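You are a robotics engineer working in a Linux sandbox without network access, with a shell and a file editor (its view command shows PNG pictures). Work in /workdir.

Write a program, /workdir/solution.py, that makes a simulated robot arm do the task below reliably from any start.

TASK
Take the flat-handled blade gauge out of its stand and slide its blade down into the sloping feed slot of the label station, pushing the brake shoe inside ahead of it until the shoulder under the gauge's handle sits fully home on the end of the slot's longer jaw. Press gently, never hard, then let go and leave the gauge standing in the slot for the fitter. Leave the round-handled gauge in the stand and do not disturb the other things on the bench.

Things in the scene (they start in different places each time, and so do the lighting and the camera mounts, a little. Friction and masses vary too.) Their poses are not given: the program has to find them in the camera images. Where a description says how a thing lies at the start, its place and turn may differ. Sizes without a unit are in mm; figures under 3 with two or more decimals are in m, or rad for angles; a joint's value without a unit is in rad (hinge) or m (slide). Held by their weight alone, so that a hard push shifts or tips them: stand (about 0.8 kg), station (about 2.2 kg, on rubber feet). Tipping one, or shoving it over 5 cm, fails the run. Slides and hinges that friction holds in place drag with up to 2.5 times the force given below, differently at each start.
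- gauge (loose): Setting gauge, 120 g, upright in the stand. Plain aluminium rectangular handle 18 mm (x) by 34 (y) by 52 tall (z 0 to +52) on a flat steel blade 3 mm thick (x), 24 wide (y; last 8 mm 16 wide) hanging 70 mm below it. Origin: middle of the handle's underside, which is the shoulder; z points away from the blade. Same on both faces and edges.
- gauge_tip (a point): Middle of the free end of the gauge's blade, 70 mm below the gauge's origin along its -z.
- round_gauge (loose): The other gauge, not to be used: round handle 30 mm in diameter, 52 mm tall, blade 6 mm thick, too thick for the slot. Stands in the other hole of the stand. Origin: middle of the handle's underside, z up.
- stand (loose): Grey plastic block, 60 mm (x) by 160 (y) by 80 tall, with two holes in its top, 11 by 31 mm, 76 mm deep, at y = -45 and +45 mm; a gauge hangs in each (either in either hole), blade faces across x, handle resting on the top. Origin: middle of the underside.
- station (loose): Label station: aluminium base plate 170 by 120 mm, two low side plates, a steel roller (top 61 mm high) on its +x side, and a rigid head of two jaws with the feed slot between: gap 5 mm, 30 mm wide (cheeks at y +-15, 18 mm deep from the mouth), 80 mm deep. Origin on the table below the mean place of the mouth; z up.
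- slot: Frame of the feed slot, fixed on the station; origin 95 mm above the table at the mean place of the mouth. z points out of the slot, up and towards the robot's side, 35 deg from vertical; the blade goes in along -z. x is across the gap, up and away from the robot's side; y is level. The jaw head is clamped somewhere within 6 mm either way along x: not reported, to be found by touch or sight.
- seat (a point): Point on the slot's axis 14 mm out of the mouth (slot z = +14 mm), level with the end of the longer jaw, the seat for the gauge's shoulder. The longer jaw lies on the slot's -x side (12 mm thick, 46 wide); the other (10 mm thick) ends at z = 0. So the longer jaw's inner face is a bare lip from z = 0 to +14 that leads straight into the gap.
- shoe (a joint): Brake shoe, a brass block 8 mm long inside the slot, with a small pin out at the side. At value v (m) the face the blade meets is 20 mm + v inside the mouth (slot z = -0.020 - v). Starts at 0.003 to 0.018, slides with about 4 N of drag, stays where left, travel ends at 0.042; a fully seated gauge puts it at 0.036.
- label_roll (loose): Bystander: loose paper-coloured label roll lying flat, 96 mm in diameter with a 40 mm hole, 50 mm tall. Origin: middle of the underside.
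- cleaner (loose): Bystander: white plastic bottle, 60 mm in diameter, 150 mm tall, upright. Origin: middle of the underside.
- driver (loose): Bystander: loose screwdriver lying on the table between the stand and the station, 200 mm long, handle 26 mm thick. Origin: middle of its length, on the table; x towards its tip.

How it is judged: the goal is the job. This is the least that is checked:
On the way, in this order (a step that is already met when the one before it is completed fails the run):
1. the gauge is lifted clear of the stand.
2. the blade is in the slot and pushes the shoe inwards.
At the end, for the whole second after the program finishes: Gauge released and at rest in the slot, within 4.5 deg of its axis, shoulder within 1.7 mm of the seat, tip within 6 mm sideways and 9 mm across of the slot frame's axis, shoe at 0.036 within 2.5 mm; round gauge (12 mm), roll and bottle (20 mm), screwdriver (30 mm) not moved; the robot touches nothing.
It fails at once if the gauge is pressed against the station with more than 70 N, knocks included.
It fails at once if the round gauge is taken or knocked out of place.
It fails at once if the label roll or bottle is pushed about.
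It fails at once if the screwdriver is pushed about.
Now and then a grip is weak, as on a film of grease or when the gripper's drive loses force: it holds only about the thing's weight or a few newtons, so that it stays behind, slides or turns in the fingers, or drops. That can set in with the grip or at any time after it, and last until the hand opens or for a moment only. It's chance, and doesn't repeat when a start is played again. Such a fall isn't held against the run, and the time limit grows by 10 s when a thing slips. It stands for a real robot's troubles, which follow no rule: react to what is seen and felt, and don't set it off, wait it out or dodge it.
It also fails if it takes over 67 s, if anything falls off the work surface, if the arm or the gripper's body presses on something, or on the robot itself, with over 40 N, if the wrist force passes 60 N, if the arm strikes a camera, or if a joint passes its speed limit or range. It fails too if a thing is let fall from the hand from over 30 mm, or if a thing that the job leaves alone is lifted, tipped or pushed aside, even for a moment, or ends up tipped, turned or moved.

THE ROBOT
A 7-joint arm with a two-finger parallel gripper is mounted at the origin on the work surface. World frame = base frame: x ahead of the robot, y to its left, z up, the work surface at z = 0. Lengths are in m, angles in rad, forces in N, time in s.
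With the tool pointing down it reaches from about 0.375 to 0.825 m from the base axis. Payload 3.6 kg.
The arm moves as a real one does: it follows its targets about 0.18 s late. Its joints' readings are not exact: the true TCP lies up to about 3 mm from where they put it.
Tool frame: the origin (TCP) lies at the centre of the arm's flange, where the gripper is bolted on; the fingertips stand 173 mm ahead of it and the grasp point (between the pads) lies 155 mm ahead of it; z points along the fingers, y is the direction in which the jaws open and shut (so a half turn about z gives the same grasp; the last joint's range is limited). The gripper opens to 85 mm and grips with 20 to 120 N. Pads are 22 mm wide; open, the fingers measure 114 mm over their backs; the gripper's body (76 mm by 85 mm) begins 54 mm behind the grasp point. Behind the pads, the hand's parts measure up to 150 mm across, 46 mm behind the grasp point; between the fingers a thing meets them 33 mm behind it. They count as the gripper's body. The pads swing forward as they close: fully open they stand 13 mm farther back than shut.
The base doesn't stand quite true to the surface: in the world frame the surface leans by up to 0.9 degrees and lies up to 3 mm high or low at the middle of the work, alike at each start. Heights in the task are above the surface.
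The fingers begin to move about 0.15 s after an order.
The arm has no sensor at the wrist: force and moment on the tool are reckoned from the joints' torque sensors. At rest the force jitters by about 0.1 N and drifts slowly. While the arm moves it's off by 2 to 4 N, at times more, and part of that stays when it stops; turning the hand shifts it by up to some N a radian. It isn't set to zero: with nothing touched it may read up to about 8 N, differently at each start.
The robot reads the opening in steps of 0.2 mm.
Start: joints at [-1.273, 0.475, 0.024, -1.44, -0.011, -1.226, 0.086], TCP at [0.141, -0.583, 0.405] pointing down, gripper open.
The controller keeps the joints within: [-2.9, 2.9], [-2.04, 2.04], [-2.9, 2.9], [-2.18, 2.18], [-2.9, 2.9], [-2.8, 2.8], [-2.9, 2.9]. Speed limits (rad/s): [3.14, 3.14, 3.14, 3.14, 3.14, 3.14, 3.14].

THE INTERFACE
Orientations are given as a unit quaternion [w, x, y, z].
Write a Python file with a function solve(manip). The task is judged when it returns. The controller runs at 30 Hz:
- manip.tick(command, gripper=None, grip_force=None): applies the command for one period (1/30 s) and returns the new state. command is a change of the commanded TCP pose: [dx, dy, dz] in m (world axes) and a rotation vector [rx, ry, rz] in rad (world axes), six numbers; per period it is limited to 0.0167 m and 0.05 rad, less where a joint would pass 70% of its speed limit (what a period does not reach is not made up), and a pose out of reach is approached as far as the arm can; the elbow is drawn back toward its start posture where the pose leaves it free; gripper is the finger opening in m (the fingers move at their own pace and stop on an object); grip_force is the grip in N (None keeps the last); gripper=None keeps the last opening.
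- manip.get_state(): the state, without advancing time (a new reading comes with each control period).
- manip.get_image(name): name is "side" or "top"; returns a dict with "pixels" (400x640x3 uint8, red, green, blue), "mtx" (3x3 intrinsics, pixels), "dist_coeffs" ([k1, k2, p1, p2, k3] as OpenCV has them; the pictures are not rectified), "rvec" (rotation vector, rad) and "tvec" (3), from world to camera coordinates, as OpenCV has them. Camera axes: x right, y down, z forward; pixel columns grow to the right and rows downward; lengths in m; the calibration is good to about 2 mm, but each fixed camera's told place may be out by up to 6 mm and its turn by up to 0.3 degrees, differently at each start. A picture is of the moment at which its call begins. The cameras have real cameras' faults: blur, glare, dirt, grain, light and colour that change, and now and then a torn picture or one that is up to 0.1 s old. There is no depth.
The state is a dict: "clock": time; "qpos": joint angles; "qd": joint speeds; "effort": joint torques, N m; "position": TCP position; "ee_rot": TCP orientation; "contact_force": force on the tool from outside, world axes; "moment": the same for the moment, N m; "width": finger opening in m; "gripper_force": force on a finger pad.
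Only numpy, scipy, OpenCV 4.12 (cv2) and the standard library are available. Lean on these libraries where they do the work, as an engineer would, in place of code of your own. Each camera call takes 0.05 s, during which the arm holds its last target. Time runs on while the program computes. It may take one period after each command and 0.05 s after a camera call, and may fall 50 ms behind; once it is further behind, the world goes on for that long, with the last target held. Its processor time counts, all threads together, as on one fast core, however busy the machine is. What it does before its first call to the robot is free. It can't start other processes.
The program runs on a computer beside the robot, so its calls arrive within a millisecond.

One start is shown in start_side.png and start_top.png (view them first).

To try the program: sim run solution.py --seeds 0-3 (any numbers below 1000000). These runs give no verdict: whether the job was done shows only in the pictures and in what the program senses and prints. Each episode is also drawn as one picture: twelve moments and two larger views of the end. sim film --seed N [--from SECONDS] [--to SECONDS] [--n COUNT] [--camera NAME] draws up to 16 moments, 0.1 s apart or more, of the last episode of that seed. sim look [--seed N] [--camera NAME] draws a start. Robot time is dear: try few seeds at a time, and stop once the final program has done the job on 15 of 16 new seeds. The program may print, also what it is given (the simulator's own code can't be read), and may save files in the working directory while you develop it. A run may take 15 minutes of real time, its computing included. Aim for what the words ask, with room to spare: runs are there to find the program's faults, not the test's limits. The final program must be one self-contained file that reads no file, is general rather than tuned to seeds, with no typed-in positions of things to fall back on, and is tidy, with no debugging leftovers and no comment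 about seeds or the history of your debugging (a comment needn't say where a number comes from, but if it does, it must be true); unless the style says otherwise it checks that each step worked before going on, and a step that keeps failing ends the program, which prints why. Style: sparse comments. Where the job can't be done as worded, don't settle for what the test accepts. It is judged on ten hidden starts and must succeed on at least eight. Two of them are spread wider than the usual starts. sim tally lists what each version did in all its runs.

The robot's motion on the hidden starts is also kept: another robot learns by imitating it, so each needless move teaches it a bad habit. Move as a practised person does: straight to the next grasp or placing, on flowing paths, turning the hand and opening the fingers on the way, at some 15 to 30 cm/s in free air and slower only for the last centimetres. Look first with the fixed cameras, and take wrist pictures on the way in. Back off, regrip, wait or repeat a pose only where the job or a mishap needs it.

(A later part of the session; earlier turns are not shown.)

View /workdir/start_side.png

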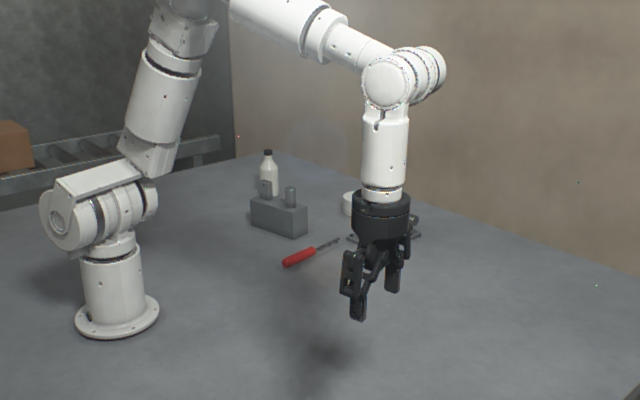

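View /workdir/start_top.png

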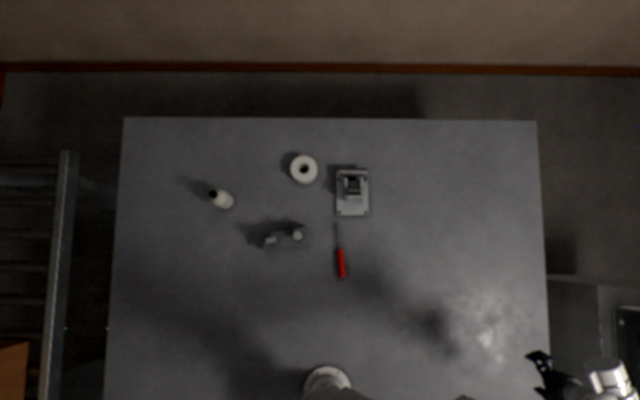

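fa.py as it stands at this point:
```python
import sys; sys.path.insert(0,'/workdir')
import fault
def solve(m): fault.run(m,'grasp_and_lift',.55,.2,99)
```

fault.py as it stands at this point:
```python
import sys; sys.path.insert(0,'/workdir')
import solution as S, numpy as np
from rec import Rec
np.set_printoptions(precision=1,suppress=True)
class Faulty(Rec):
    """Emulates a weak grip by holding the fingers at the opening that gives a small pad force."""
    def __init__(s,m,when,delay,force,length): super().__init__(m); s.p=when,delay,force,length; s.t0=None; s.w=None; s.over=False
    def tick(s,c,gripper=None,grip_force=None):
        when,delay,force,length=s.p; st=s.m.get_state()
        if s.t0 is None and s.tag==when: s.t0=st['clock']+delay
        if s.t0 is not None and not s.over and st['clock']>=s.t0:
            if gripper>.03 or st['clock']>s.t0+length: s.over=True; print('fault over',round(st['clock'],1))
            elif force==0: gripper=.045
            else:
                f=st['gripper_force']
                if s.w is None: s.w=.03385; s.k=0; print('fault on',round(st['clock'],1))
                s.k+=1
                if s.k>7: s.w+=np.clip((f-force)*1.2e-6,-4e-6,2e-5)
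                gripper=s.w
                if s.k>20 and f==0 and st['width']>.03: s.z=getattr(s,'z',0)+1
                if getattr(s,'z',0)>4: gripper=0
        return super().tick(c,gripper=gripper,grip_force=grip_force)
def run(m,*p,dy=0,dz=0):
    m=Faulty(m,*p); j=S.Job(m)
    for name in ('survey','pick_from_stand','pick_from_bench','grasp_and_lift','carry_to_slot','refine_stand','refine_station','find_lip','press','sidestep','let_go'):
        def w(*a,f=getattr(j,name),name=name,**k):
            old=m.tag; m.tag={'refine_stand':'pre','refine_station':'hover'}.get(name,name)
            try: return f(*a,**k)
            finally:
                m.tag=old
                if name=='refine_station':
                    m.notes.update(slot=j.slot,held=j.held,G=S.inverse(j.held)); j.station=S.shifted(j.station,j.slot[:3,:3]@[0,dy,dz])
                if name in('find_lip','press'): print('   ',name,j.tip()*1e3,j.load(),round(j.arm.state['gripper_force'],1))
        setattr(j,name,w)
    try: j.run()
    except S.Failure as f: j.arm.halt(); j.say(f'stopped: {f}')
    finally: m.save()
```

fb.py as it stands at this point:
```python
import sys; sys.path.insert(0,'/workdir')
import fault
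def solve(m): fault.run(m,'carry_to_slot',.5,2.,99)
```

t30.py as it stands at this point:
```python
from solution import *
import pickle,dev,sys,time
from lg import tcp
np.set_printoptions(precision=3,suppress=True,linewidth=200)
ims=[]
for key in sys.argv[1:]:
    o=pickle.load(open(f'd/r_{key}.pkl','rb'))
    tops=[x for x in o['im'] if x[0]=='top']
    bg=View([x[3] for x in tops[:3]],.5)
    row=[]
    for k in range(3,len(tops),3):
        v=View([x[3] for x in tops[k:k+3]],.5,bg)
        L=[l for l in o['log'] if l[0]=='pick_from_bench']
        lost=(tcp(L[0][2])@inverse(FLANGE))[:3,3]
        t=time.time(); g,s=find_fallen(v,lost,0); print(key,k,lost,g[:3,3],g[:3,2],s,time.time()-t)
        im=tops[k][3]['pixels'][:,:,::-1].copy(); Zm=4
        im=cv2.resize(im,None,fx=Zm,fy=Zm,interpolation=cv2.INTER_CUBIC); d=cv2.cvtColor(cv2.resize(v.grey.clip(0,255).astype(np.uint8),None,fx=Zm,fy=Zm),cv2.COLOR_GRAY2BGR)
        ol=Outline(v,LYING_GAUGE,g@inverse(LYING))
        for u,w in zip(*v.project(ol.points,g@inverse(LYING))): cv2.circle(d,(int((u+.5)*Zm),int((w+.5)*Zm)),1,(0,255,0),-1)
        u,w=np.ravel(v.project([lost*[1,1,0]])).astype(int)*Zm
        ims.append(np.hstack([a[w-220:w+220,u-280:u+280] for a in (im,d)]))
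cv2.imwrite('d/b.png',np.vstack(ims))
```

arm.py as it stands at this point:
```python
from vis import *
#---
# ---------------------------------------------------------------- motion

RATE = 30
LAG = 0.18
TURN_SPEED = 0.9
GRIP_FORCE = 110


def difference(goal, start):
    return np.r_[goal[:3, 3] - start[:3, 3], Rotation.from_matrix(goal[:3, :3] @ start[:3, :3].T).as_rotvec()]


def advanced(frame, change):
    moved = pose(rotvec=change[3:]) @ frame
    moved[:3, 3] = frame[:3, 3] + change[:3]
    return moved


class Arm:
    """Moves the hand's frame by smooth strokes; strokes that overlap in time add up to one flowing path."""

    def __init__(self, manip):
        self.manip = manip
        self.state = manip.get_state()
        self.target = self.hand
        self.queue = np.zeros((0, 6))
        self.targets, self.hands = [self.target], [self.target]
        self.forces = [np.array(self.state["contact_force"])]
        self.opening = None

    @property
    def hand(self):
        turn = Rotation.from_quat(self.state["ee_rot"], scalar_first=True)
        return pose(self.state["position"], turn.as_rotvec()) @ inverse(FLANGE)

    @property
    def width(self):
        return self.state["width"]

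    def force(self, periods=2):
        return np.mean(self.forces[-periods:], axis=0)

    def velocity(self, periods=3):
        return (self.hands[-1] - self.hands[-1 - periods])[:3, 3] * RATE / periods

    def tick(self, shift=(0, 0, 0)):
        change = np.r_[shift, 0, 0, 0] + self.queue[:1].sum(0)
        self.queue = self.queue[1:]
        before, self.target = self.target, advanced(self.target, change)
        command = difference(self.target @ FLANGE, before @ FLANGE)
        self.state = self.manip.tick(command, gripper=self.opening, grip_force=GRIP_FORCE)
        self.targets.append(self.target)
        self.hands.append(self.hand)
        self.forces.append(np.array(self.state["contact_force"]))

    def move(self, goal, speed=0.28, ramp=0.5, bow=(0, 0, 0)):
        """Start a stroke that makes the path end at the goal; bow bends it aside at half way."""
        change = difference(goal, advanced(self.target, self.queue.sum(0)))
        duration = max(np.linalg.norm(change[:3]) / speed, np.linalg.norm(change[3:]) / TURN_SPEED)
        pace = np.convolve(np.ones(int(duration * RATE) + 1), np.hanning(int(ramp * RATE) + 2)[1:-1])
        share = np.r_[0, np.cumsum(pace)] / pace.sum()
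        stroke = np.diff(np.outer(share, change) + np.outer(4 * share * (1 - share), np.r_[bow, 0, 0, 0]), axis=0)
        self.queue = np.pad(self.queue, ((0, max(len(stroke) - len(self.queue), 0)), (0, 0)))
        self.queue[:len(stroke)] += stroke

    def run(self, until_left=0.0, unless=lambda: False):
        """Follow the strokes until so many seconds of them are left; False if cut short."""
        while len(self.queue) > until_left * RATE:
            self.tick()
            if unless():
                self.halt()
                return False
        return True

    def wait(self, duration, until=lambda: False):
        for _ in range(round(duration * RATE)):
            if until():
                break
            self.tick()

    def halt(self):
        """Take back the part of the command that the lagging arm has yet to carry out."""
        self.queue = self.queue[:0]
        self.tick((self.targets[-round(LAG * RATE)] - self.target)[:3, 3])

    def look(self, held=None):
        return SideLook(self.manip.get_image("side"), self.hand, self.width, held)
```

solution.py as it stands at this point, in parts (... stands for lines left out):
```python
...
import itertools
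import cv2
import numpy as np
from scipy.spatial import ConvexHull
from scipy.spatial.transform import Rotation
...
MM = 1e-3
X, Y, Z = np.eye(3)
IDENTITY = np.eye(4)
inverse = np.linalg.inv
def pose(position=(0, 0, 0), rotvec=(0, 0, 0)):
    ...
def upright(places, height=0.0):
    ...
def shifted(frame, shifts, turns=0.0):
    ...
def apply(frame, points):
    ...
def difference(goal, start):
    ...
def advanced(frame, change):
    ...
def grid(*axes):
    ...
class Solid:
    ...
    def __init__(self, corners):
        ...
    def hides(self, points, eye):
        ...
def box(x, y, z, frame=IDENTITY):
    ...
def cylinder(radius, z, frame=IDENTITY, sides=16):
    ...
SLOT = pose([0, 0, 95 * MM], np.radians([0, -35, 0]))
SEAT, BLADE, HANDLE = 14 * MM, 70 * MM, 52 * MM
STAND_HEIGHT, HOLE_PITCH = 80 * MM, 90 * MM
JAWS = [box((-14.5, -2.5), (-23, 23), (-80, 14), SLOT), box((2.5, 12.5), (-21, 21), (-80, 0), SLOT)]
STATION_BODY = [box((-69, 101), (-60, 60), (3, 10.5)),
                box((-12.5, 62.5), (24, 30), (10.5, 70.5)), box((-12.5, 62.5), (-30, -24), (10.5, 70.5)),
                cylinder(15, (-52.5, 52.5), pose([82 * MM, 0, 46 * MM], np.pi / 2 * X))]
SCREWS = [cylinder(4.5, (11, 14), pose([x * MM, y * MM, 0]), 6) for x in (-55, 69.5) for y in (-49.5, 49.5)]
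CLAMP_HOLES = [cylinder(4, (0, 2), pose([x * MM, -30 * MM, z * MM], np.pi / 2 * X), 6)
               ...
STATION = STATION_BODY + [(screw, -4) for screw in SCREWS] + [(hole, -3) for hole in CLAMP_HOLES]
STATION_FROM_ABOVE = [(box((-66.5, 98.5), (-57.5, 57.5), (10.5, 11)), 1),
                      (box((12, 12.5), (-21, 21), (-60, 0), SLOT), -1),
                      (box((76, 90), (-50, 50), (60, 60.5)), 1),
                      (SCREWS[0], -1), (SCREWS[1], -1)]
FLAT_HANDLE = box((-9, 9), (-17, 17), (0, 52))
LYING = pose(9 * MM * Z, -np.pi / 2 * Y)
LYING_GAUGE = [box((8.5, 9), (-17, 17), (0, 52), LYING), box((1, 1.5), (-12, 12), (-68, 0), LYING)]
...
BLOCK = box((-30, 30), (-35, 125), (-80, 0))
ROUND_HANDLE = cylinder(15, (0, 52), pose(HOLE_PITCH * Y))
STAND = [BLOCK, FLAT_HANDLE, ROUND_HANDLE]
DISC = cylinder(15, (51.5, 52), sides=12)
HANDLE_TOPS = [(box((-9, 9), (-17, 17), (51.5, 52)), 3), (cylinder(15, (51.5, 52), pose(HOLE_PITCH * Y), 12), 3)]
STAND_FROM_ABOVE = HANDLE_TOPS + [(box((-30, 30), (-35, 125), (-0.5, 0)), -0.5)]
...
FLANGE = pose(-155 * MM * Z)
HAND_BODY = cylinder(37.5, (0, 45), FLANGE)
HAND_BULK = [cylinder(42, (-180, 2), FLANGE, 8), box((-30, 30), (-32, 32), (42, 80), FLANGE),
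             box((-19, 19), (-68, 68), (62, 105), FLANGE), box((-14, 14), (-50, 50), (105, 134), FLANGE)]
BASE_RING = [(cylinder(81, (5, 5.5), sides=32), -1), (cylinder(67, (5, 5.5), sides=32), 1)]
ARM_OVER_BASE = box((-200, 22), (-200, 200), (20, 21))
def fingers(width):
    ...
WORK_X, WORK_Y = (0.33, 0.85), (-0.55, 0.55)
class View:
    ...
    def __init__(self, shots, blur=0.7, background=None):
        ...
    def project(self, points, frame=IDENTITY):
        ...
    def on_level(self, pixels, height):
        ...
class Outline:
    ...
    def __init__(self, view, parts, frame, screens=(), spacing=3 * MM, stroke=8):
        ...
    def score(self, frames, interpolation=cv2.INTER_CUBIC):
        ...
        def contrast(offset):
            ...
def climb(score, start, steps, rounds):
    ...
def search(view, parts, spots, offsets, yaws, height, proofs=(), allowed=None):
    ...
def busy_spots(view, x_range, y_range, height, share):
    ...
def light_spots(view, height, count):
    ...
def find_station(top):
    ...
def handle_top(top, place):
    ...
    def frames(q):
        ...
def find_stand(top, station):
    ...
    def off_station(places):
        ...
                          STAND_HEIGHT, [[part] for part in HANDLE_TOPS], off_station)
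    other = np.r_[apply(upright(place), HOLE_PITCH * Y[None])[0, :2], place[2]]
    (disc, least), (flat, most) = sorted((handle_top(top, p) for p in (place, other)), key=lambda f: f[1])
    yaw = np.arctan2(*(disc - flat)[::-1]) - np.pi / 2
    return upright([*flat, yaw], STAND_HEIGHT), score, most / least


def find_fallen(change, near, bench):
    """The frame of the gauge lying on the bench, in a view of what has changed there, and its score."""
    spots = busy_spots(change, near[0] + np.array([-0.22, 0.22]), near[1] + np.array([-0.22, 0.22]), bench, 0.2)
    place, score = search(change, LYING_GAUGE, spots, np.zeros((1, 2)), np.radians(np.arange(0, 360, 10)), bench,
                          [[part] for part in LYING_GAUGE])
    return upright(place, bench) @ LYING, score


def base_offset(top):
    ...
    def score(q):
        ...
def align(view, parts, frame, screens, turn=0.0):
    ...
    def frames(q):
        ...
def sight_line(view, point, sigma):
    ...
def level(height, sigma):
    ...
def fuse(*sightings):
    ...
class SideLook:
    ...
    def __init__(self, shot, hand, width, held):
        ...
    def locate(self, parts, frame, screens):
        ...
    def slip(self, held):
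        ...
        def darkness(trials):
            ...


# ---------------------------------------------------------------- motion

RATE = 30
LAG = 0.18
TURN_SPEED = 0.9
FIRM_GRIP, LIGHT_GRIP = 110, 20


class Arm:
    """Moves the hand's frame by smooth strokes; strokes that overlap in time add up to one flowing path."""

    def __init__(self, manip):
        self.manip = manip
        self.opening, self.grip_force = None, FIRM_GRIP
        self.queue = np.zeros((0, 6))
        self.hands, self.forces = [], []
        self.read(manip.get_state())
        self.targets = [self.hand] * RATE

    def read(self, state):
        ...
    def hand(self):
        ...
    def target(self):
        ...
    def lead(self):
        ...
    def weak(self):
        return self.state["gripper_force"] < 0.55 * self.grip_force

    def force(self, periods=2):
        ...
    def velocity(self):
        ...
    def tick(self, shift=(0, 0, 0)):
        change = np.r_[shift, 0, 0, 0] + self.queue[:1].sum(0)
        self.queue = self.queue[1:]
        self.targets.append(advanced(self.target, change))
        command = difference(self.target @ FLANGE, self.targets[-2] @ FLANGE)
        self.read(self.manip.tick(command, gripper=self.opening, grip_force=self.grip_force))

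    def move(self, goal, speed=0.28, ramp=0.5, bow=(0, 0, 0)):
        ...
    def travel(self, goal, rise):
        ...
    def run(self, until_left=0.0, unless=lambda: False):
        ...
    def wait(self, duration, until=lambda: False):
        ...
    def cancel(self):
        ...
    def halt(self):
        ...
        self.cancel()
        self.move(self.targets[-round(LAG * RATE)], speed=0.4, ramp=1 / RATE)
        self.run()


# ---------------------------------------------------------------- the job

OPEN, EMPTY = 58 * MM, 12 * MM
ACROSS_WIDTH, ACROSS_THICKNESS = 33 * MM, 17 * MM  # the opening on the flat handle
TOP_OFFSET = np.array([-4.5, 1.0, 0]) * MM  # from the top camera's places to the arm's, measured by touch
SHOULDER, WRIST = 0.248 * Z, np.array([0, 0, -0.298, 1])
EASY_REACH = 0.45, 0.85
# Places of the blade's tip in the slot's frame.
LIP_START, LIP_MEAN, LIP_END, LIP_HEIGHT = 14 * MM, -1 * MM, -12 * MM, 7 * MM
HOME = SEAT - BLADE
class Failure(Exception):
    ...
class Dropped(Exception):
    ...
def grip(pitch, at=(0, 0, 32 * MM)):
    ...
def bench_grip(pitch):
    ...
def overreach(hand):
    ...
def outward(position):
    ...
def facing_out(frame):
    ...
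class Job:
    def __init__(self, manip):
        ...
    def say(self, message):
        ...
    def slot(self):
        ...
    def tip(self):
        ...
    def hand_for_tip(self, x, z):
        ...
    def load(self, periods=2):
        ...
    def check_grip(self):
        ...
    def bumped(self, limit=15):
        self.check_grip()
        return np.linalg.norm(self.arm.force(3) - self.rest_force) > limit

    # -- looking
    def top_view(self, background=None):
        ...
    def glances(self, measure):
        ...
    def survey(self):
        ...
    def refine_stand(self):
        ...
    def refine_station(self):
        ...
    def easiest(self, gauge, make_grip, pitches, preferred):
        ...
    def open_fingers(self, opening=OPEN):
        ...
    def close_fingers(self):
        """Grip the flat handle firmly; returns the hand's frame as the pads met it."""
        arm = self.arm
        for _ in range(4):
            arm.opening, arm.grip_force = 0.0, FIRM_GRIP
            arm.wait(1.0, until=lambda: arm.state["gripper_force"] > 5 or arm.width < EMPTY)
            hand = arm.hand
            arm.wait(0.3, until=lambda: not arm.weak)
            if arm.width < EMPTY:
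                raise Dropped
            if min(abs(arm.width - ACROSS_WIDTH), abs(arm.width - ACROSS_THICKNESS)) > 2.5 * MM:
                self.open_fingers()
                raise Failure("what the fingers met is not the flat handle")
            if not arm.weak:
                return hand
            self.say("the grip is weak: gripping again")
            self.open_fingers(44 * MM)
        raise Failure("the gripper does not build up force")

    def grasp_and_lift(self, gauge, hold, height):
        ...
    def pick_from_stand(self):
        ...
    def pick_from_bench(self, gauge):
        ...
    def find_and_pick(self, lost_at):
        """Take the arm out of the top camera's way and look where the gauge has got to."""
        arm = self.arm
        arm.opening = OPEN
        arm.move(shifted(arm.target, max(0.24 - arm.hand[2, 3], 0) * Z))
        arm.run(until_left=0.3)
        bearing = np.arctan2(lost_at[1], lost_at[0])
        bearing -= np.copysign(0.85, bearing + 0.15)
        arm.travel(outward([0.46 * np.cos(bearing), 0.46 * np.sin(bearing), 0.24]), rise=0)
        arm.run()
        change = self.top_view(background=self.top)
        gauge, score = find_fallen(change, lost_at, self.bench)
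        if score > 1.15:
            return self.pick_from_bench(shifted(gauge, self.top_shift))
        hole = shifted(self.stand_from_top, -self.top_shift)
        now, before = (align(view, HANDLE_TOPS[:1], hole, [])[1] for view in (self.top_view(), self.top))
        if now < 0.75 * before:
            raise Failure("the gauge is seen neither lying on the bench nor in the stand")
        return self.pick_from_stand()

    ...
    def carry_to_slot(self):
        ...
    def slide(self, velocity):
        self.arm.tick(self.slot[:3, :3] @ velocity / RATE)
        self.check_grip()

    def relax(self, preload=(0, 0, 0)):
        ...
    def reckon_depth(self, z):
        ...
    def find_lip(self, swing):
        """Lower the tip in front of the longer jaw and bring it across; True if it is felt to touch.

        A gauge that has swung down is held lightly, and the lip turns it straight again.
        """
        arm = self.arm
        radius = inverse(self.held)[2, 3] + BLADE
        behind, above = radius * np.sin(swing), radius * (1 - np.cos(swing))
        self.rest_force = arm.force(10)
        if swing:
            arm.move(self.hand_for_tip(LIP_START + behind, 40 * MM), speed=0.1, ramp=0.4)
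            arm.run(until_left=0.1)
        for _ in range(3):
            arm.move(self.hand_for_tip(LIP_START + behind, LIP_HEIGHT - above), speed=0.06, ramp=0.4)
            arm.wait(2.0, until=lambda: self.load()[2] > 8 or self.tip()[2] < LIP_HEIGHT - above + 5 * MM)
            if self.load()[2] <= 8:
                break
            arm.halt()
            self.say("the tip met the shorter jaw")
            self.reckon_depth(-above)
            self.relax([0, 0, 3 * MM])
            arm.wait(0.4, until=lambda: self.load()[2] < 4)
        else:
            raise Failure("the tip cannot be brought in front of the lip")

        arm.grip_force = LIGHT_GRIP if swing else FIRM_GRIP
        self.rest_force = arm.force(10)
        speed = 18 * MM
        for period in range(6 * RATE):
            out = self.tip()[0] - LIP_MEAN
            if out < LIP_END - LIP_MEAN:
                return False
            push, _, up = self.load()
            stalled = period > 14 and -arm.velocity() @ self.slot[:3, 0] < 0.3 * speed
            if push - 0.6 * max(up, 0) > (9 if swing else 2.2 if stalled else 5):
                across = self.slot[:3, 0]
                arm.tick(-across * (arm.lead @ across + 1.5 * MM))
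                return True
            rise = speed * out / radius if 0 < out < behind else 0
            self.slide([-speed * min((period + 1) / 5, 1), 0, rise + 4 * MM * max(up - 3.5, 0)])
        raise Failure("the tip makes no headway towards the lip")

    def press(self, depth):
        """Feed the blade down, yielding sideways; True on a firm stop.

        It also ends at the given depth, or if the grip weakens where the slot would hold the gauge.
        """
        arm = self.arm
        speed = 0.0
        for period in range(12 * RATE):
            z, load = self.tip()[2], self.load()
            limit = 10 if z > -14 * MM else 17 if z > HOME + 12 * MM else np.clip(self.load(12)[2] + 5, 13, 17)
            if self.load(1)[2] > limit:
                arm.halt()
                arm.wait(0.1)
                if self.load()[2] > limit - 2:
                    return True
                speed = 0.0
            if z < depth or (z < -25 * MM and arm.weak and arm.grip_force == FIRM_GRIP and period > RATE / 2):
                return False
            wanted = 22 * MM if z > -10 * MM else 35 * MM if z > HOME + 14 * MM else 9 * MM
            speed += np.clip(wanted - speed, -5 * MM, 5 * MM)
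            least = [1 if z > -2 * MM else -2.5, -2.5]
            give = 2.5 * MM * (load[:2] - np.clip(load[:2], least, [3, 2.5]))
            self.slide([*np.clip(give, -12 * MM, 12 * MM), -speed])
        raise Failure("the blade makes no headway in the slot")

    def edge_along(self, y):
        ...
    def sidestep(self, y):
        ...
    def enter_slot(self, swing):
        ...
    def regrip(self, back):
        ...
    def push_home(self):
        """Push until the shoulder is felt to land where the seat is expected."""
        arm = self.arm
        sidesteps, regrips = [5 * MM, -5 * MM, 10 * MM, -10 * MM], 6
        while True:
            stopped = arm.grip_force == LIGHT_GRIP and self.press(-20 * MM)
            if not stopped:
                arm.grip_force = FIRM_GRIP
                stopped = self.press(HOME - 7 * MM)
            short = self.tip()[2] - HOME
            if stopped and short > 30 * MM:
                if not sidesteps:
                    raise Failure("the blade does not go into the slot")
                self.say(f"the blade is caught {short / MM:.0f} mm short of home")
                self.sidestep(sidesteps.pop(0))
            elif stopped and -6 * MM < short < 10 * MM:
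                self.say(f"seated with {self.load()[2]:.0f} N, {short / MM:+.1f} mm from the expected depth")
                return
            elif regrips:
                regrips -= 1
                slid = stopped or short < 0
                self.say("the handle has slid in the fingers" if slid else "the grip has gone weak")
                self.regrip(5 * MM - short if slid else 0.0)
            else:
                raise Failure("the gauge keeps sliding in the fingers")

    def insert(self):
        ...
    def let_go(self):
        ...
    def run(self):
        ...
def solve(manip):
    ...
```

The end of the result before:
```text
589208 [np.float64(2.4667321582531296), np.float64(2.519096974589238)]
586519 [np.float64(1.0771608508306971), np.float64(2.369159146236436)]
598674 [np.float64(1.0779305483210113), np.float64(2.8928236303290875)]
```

```bash
cd /workdir && python - <<'E'
s=open('fault.py').read()
s=s.replace("def run(m,*p,dy=0,dz=0):\n    m=Faulty(m,*p); j=S.Job(m)\n","""def run(m,*p,dy=0,dz=0,slide=0,swing=0):
    m=Faulty(m,*p); j=S.Job(m)
    if slide or swing:
        easiest,lift=j.easiest,j.grasp_and_lift
        def e(*a):
            j.belief=S.inverse(easiest(*a)); pv=S.pose(S.inverse(j.belief)[:3,3])
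            return S.inverse(j.belief@pv@S.pose(-slide*S.Z,swing*S.Y)@S.inverse(pv))
        def l(*a): lift(*a); j.held=j.belief
        j.easiest,j.grasp_and_lift=e,l
""").replace("'pick_from_bench',","'pick_from_bench','find_and_pick','regrip',")
open('fault.py','w').write(s)
E
mk(){ printf "import sys; sys.path.insert(0,'/workdir')\nimport fault\ndef solve(m): fault.run(m,$2)\n" > $1.py; }
mk fe "None,0,0,0,slide=.008,swing=.45"
(sim run fb.py --seeds 17 --film; sim run fa.py --seeds 15;  sim run fe.py --seeds 16 --film) 2>&1
```

```text
seed 17: ran (11.62 s, 0.26 s of it while the program computed)
  peaks (forces smoothed over 0.04 s; joint_speed as a share of its limit): {'wrist_N': 6.17, 'joint_speed': 0.29}
  printed:
    fault on 5.6
      7.7 s  the gauge is not in the fingers
    fault over 7.7
     10.3 s  stopped: no grip on the gauge reaches both it and the slot
    key 586519
seed 17 drawn, picture: /workdir/pics/film_35_17.png
1 run
seed 15: ran (9.61 s, 0.29 s of it while the program computed)
  peaks (forces smoothed over 0.04 s; joint_speed as a share of its limit): {'wrist_N': 6.05, 'joint_speed': 0.16}
  printed:
    fault on 4.3
      5.8 s  the gauge is not in the fingers
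    fault over 5.8
      8.3 s  stopped: the fallen gauge points at the robot, beyond the last joint's range
    key 589208
seed 15 drawn, picture: /workdir/pics/film_36_15.png
1 run
seed 16: ran (24.63 s, 0.25 s of it while the program computed)
  peaks (forces smoothed over 0.04 s; joint_speed as a share of its limit): {'wrist_N': 38.67, 'joint_speed': 0.19}
  printed:
      9.9 s  the gauge has slid 10 mm and swung 24 deg in the fingers
        find_lip [42.9  3.1 -1.8] [10.7 -0.6 -0.8] 109.5
        press [ 43.7   2.4 -20.8] [2.4 1.  3.6] 109.2
        press [ 44.3   1.1 -23. ] [ 5.3  6.3 26.5] 112.1
     14.9 s  the blade is caught 33 mm short of home
        press [ 44.4   6.2 -23.3] [ 5.6  8.  31.1] 113.2
     16.5 s  the blade is caught 33 mm short of home
        press [ 44.5  -3.6 -23. ] [ 5.7 10.8 30. ] 113.1
     18.2 s  the blade is caught 33 mm short of home
        press [ 44.3   8.6 -23.1] [ 7.3  7.1 28.8] 113.3
     20.1 s  the blade is caught 33 mm short of home
        press [ 44.2   4.9 -23. ] [ 6.8  5.9 28.5] 113.4
     23.3 s  stopped: the blade does not go into the slot
    key 609811
seed 16 drawn, picture: /workdir/pics/film_37_16.png
1 run
```

```bash
cd /workdir && sed -i "s/l\[0\]=='pick_from_bench'/l[0]=='find_and_pick'/; s/for k in range(3,len(tops),3)/for k in [3]/" t30.py && python t30.py 586519 589208
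```

View /workdir/d/b.png

```text
586519 3 [0.504 0.222 0.233] [0.356 0.179 0.009] [-0.923  0.384  0.   ] 1.7377608833725915 0.11914372444152832
589208 3 [ 0.527 -0.218  0.282] [ 0.494 -0.37   0.009] [ 0.575 -0.818  0.   ] 1.5066453150521788 0.11598515510559082
```

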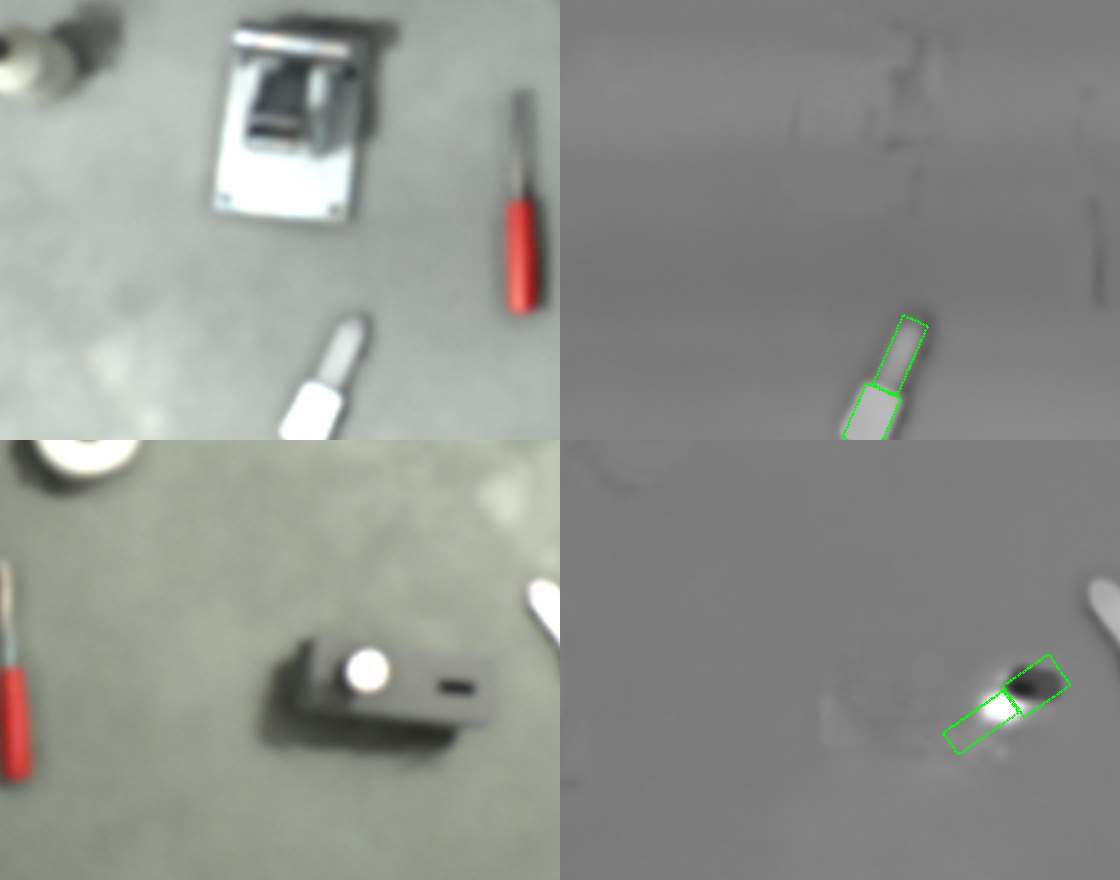

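```bash
cd /workdir && python - <<'E'
s=open('solution.py').read()
def rep(a,b):
    global s
    assert s.count(a)==1,(s.count(a),a)
    s=s.replace(a,b)
rep('''def find_fallen(change, near, bench):
    """The frame of the gauge lying on the bench, in a view of what has changed there, and its score."""
    spots = busy_spots(change, near[0] + np.array([-0.22, 0.22]), near[1] + np.array([-0.22, 0.22]), bench, 0.2)
''','''def find_fallen(change, near, bench, stand):
    """The frame of the gauge lying on the bench, in a view of what has changed there, and its score."""
    spots = busy_spots(change, WORK_X, near[1] + np.array([-0.33, 0.33]), bench, 0.12)
    emptied = change.on_level(np.ravel(change.project(apply(stand, HANDLE / 2 * Z[None]))), bench)
    spots = spots[np.linalg.norm(spots - emptied[:, :2], axis=1) > 55 * MM]
''')
rep('''        change = self.top_view(background=self.top)
        gauge, score = find_fallen(change, lost_at, self.bench)
''','''        hole = shifted(self.stand_from_top, -self.top_shift)
        gauge, score = find_fallen(self.top_view(background=self.top), lost_at, self.bench, hole)
''')
rep('''        hole = shifted(self.stand_from_top, -self.top_shift)
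        now,''','''        now,''')
rep("FIRM_GRIP, LIGHT_GRIP = 110, 20\n","GRIP_FORCE = 110\n")
rep("        self.opening, self.grip_force = None, FIRM_GRIP\n","        self.opening = None\n")
rep("< 0.55 * self.grip_force","< 0.55 * GRIP_FORCE")
rep("grip_force=self.grip_force","grip_force=GRIP_FORCE")
rep("arm.opening, arm.grip_force = 0.0, FIRM_GRIP","arm.opening = SHUT")
rep("OPEN, EMPTY = 58 * MM, 12 * MM\n","OPEN, EMPTY, SHUT = 58 * MM, 12 * MM, 0.0\nEASED = 33.75 * MM  # an opening that holds the handle's width lightly\n")
rep("        arm.grip_force = LIGHT_GRIP if swing else FIRM_GRIP\n","        arm.opening = EASED if swing else SHUT\n")
rep("arm.grip_force == FIRM_GRIP and period","arm.opening == SHUT and period")
rep("arm.grip_force == LIGHT_GRIP and self.press","arm.opening == EASED and self.press")
rep("                arm.grip_force = FIRM_GRIP\n","                arm.opening = SHUT\n")
rep('''        self.check_grip()
        if slide or swing:''','''        self.check_grip()
        if self.arm.width < 25 * MM:
            slide = swing = 0.0
        if slide or swing:''')
open('solution.py','w').write(s)
E
grep -n "GRIP" solution.py
sed -i "s/find_fallen(v,lost,0)/find_fallen(v,lost,0,find_stand(bg,find_station(bg)[0])[0])/; s/l\[0\]=='find_and_pick'/l[0] in('find_and_pick','pick_from_bench')/" t30.py; python t30.py 586519 589208 598674; sim run fe.py --seeds 16
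```

```text
437:GRIP_FORCE = 110
471:        return self.state["gripper_force"] < 0.55 * GRIP_FORCE
484:        self.read(self.manip.tick(command, gripper=self.opening, grip_force=GRIP_FORCE))
586519 3 [0.504 0.222 0.233] [0.356 0.179 0.009] [-0.923  0.384  0.   ] 1.739276754120794 0.4453747272491455
589208 3 [ 0.527 -0.218  0.282] [ 0.547 -0.489  0.009] [-0.818 -0.575  0.   ] 1.8943992108439938 0.44875335693359375
598674 3 [ 0.562 -0.122  0.235] [ 0.511 -0.057  0.009] [0.736 0.677 0.   ] 1.7960883061636745 0.4236598014831543
seed 16: ran (23.88 s, 0.23 s of it while the program computed)
  peaks (forces smoothed over 0.04 s; joint_speed as a share of its limit): {'wrist_N': 19.51, 'joint_speed': 0.19}
  printed:
      9.9 s  the gauge has slid 10 mm and swung 24 deg in the fingers
        find_lip [-12.4  -0.6   6.9] [ 3.5 -1.9  0.5] 15.8
     15.9 s  no lip felt: the gauge yields in the fingers or passed above it
        press [-16.1  -1.   -4.3] [ 3.5 -0.4  0.4] 15.9
        press [ -6.9  -3.7 -14.7] [-3.3  4.6 15.9] 17.2
     17.4 s  the blade is caught 41 mm short of home
        press [ -7.8   1.9 -21. ] [0.8 2.3 1.1] 15.3
        press [ -6.1   0.8 -61.1] [ 2.6  3.3 21. ] 110.6
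     21.2 s  seated with 21 N, -5.1 mm from the expected depth
     22.6 s  done: the gauge stands in the slot
    key 609811
seed 16 drawn, picture: /workdir/pics/film_38_16.png
1 run
```

```bash
cd /workdir && mk(){ printf "import sys; sys.path.insert(0,'/workdir')\nimport fault\ndef solve(m): fault.run(m,$2)\n" > $1.py; }
mk fg "'carry_to_slot',.55,0,.3"; mk fh "'grasp_and_lift',.3,0,.75"
(sim run fa.py --seeds 15 --film; sim run fg.py --seeds 17 --film; sim run fh.py --seeds 14) 2>&1
```

View /workdir/pics/film_38_16.png

```text
seed 15: ran (23.75 s, 0.25 s of it while the program computed)
  peaks (forces smoothed over 0.04 s; joint_speed as a share of its limit): {'wrist_N': 15.48, 'joint_speed': 0.32}
  printed:
    fault on 4.3
      5.7 s  the gauge is not in the fingers
    fault over 5.7
        find_lip [ 4.9 -2.8  5.5] [4.4 1.5 1.2] 109.1
        press [  7.9  -1.6 -57.3] [-3.4 -0.9 14.8] 110.7
     21.1 s  seated with 15 N, -1.3 mm from the expected depth
     22.4 s  done: the gauge stands in the slot
    key 589208
seed 15 drawn, picture: /workdir/pics/film_39_15.png
1 run
seed 17: ran (10.45 s, 0.23 s of it while the program computed)
  peaks (forces smoothed over 0.04 s; joint_speed as a share of its limit): {'wrist_N': 6.14, 'joint_speed': 0.19}
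  printed:
    fault over 6.0
      6.4 s  the gauge is not in the fingers
      9.2 s  stopped: no grip on the gauge reaches both it and the slot
    key 586519
seed 17 drawn, picture: /workdir/pics/film_40_17.png
1 run
seed 14: ran (21.16 s, 0.23 s of it while the program computed)
  peaks (forces smoothed over 0.04 s; joint_speed as a share of its limit): {'wrist_N': 22.53, 'joint_speed': 0.24}
  printed:
    fault over 6.7
      7.1 s  the gauge is not in the fingers
        find_lip [-6.8 -0.7  6.5] [ 2.5 -1.  -0.3] 109.0
        press [ -7.6  -5.  -56.3] [ 1.1  4.7 21.7] 111.6
     18.5 s  seated with 22 N, -0.3 mm from the expected depth
     19.9 s  done: the gauge stands in the slot
    key 578358
seed 14 drawn, picture: /workdir/pics/film_41_14.png
1 run
```

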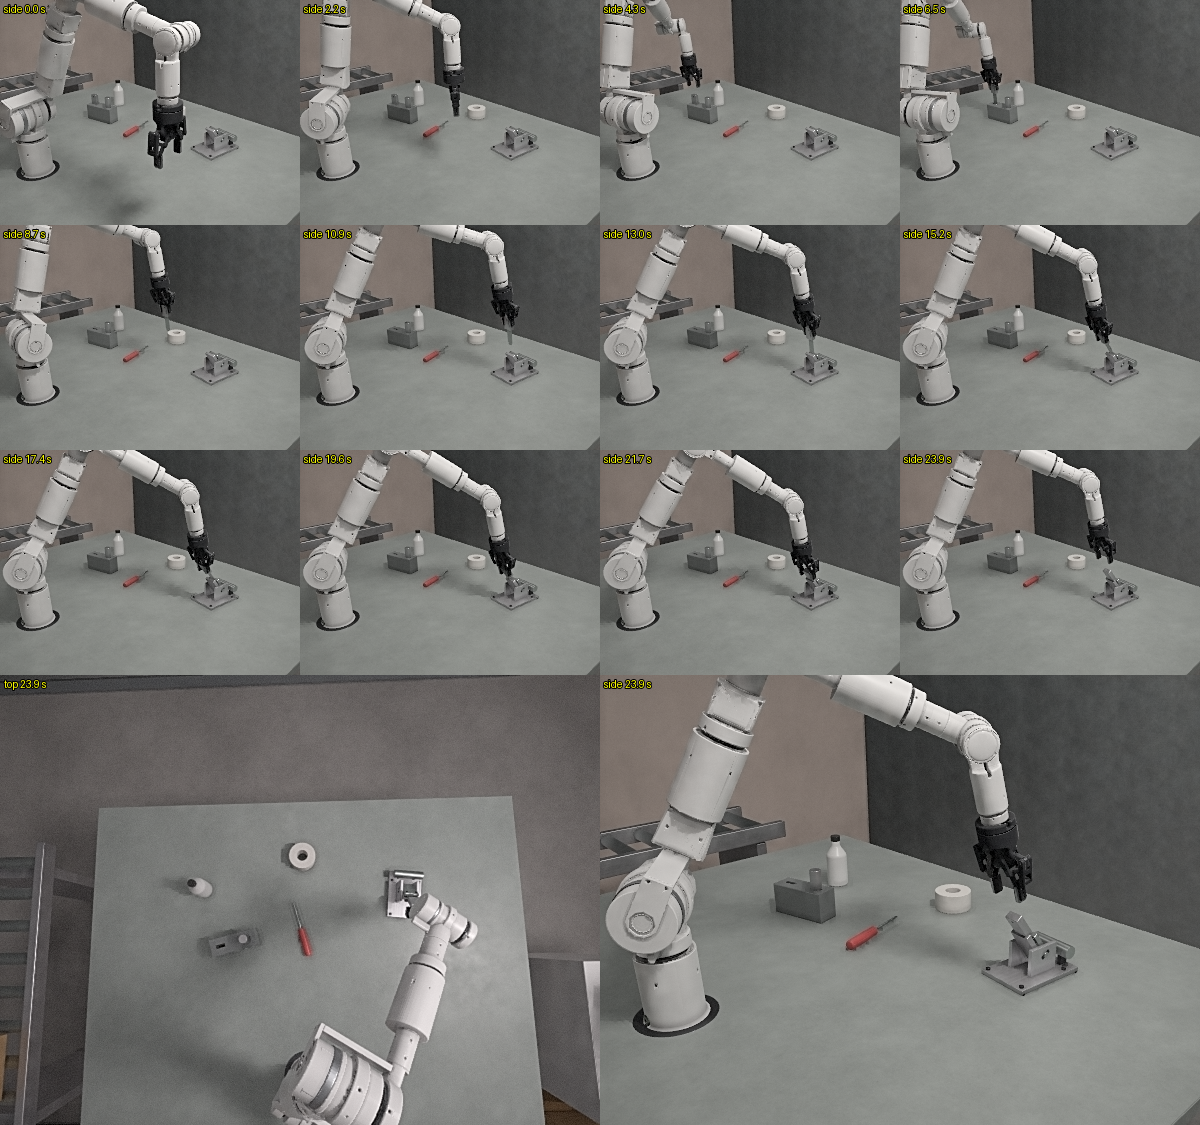

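View /workdir/pics/film_39_15.png

View /workdir/pics/film_40_17.png

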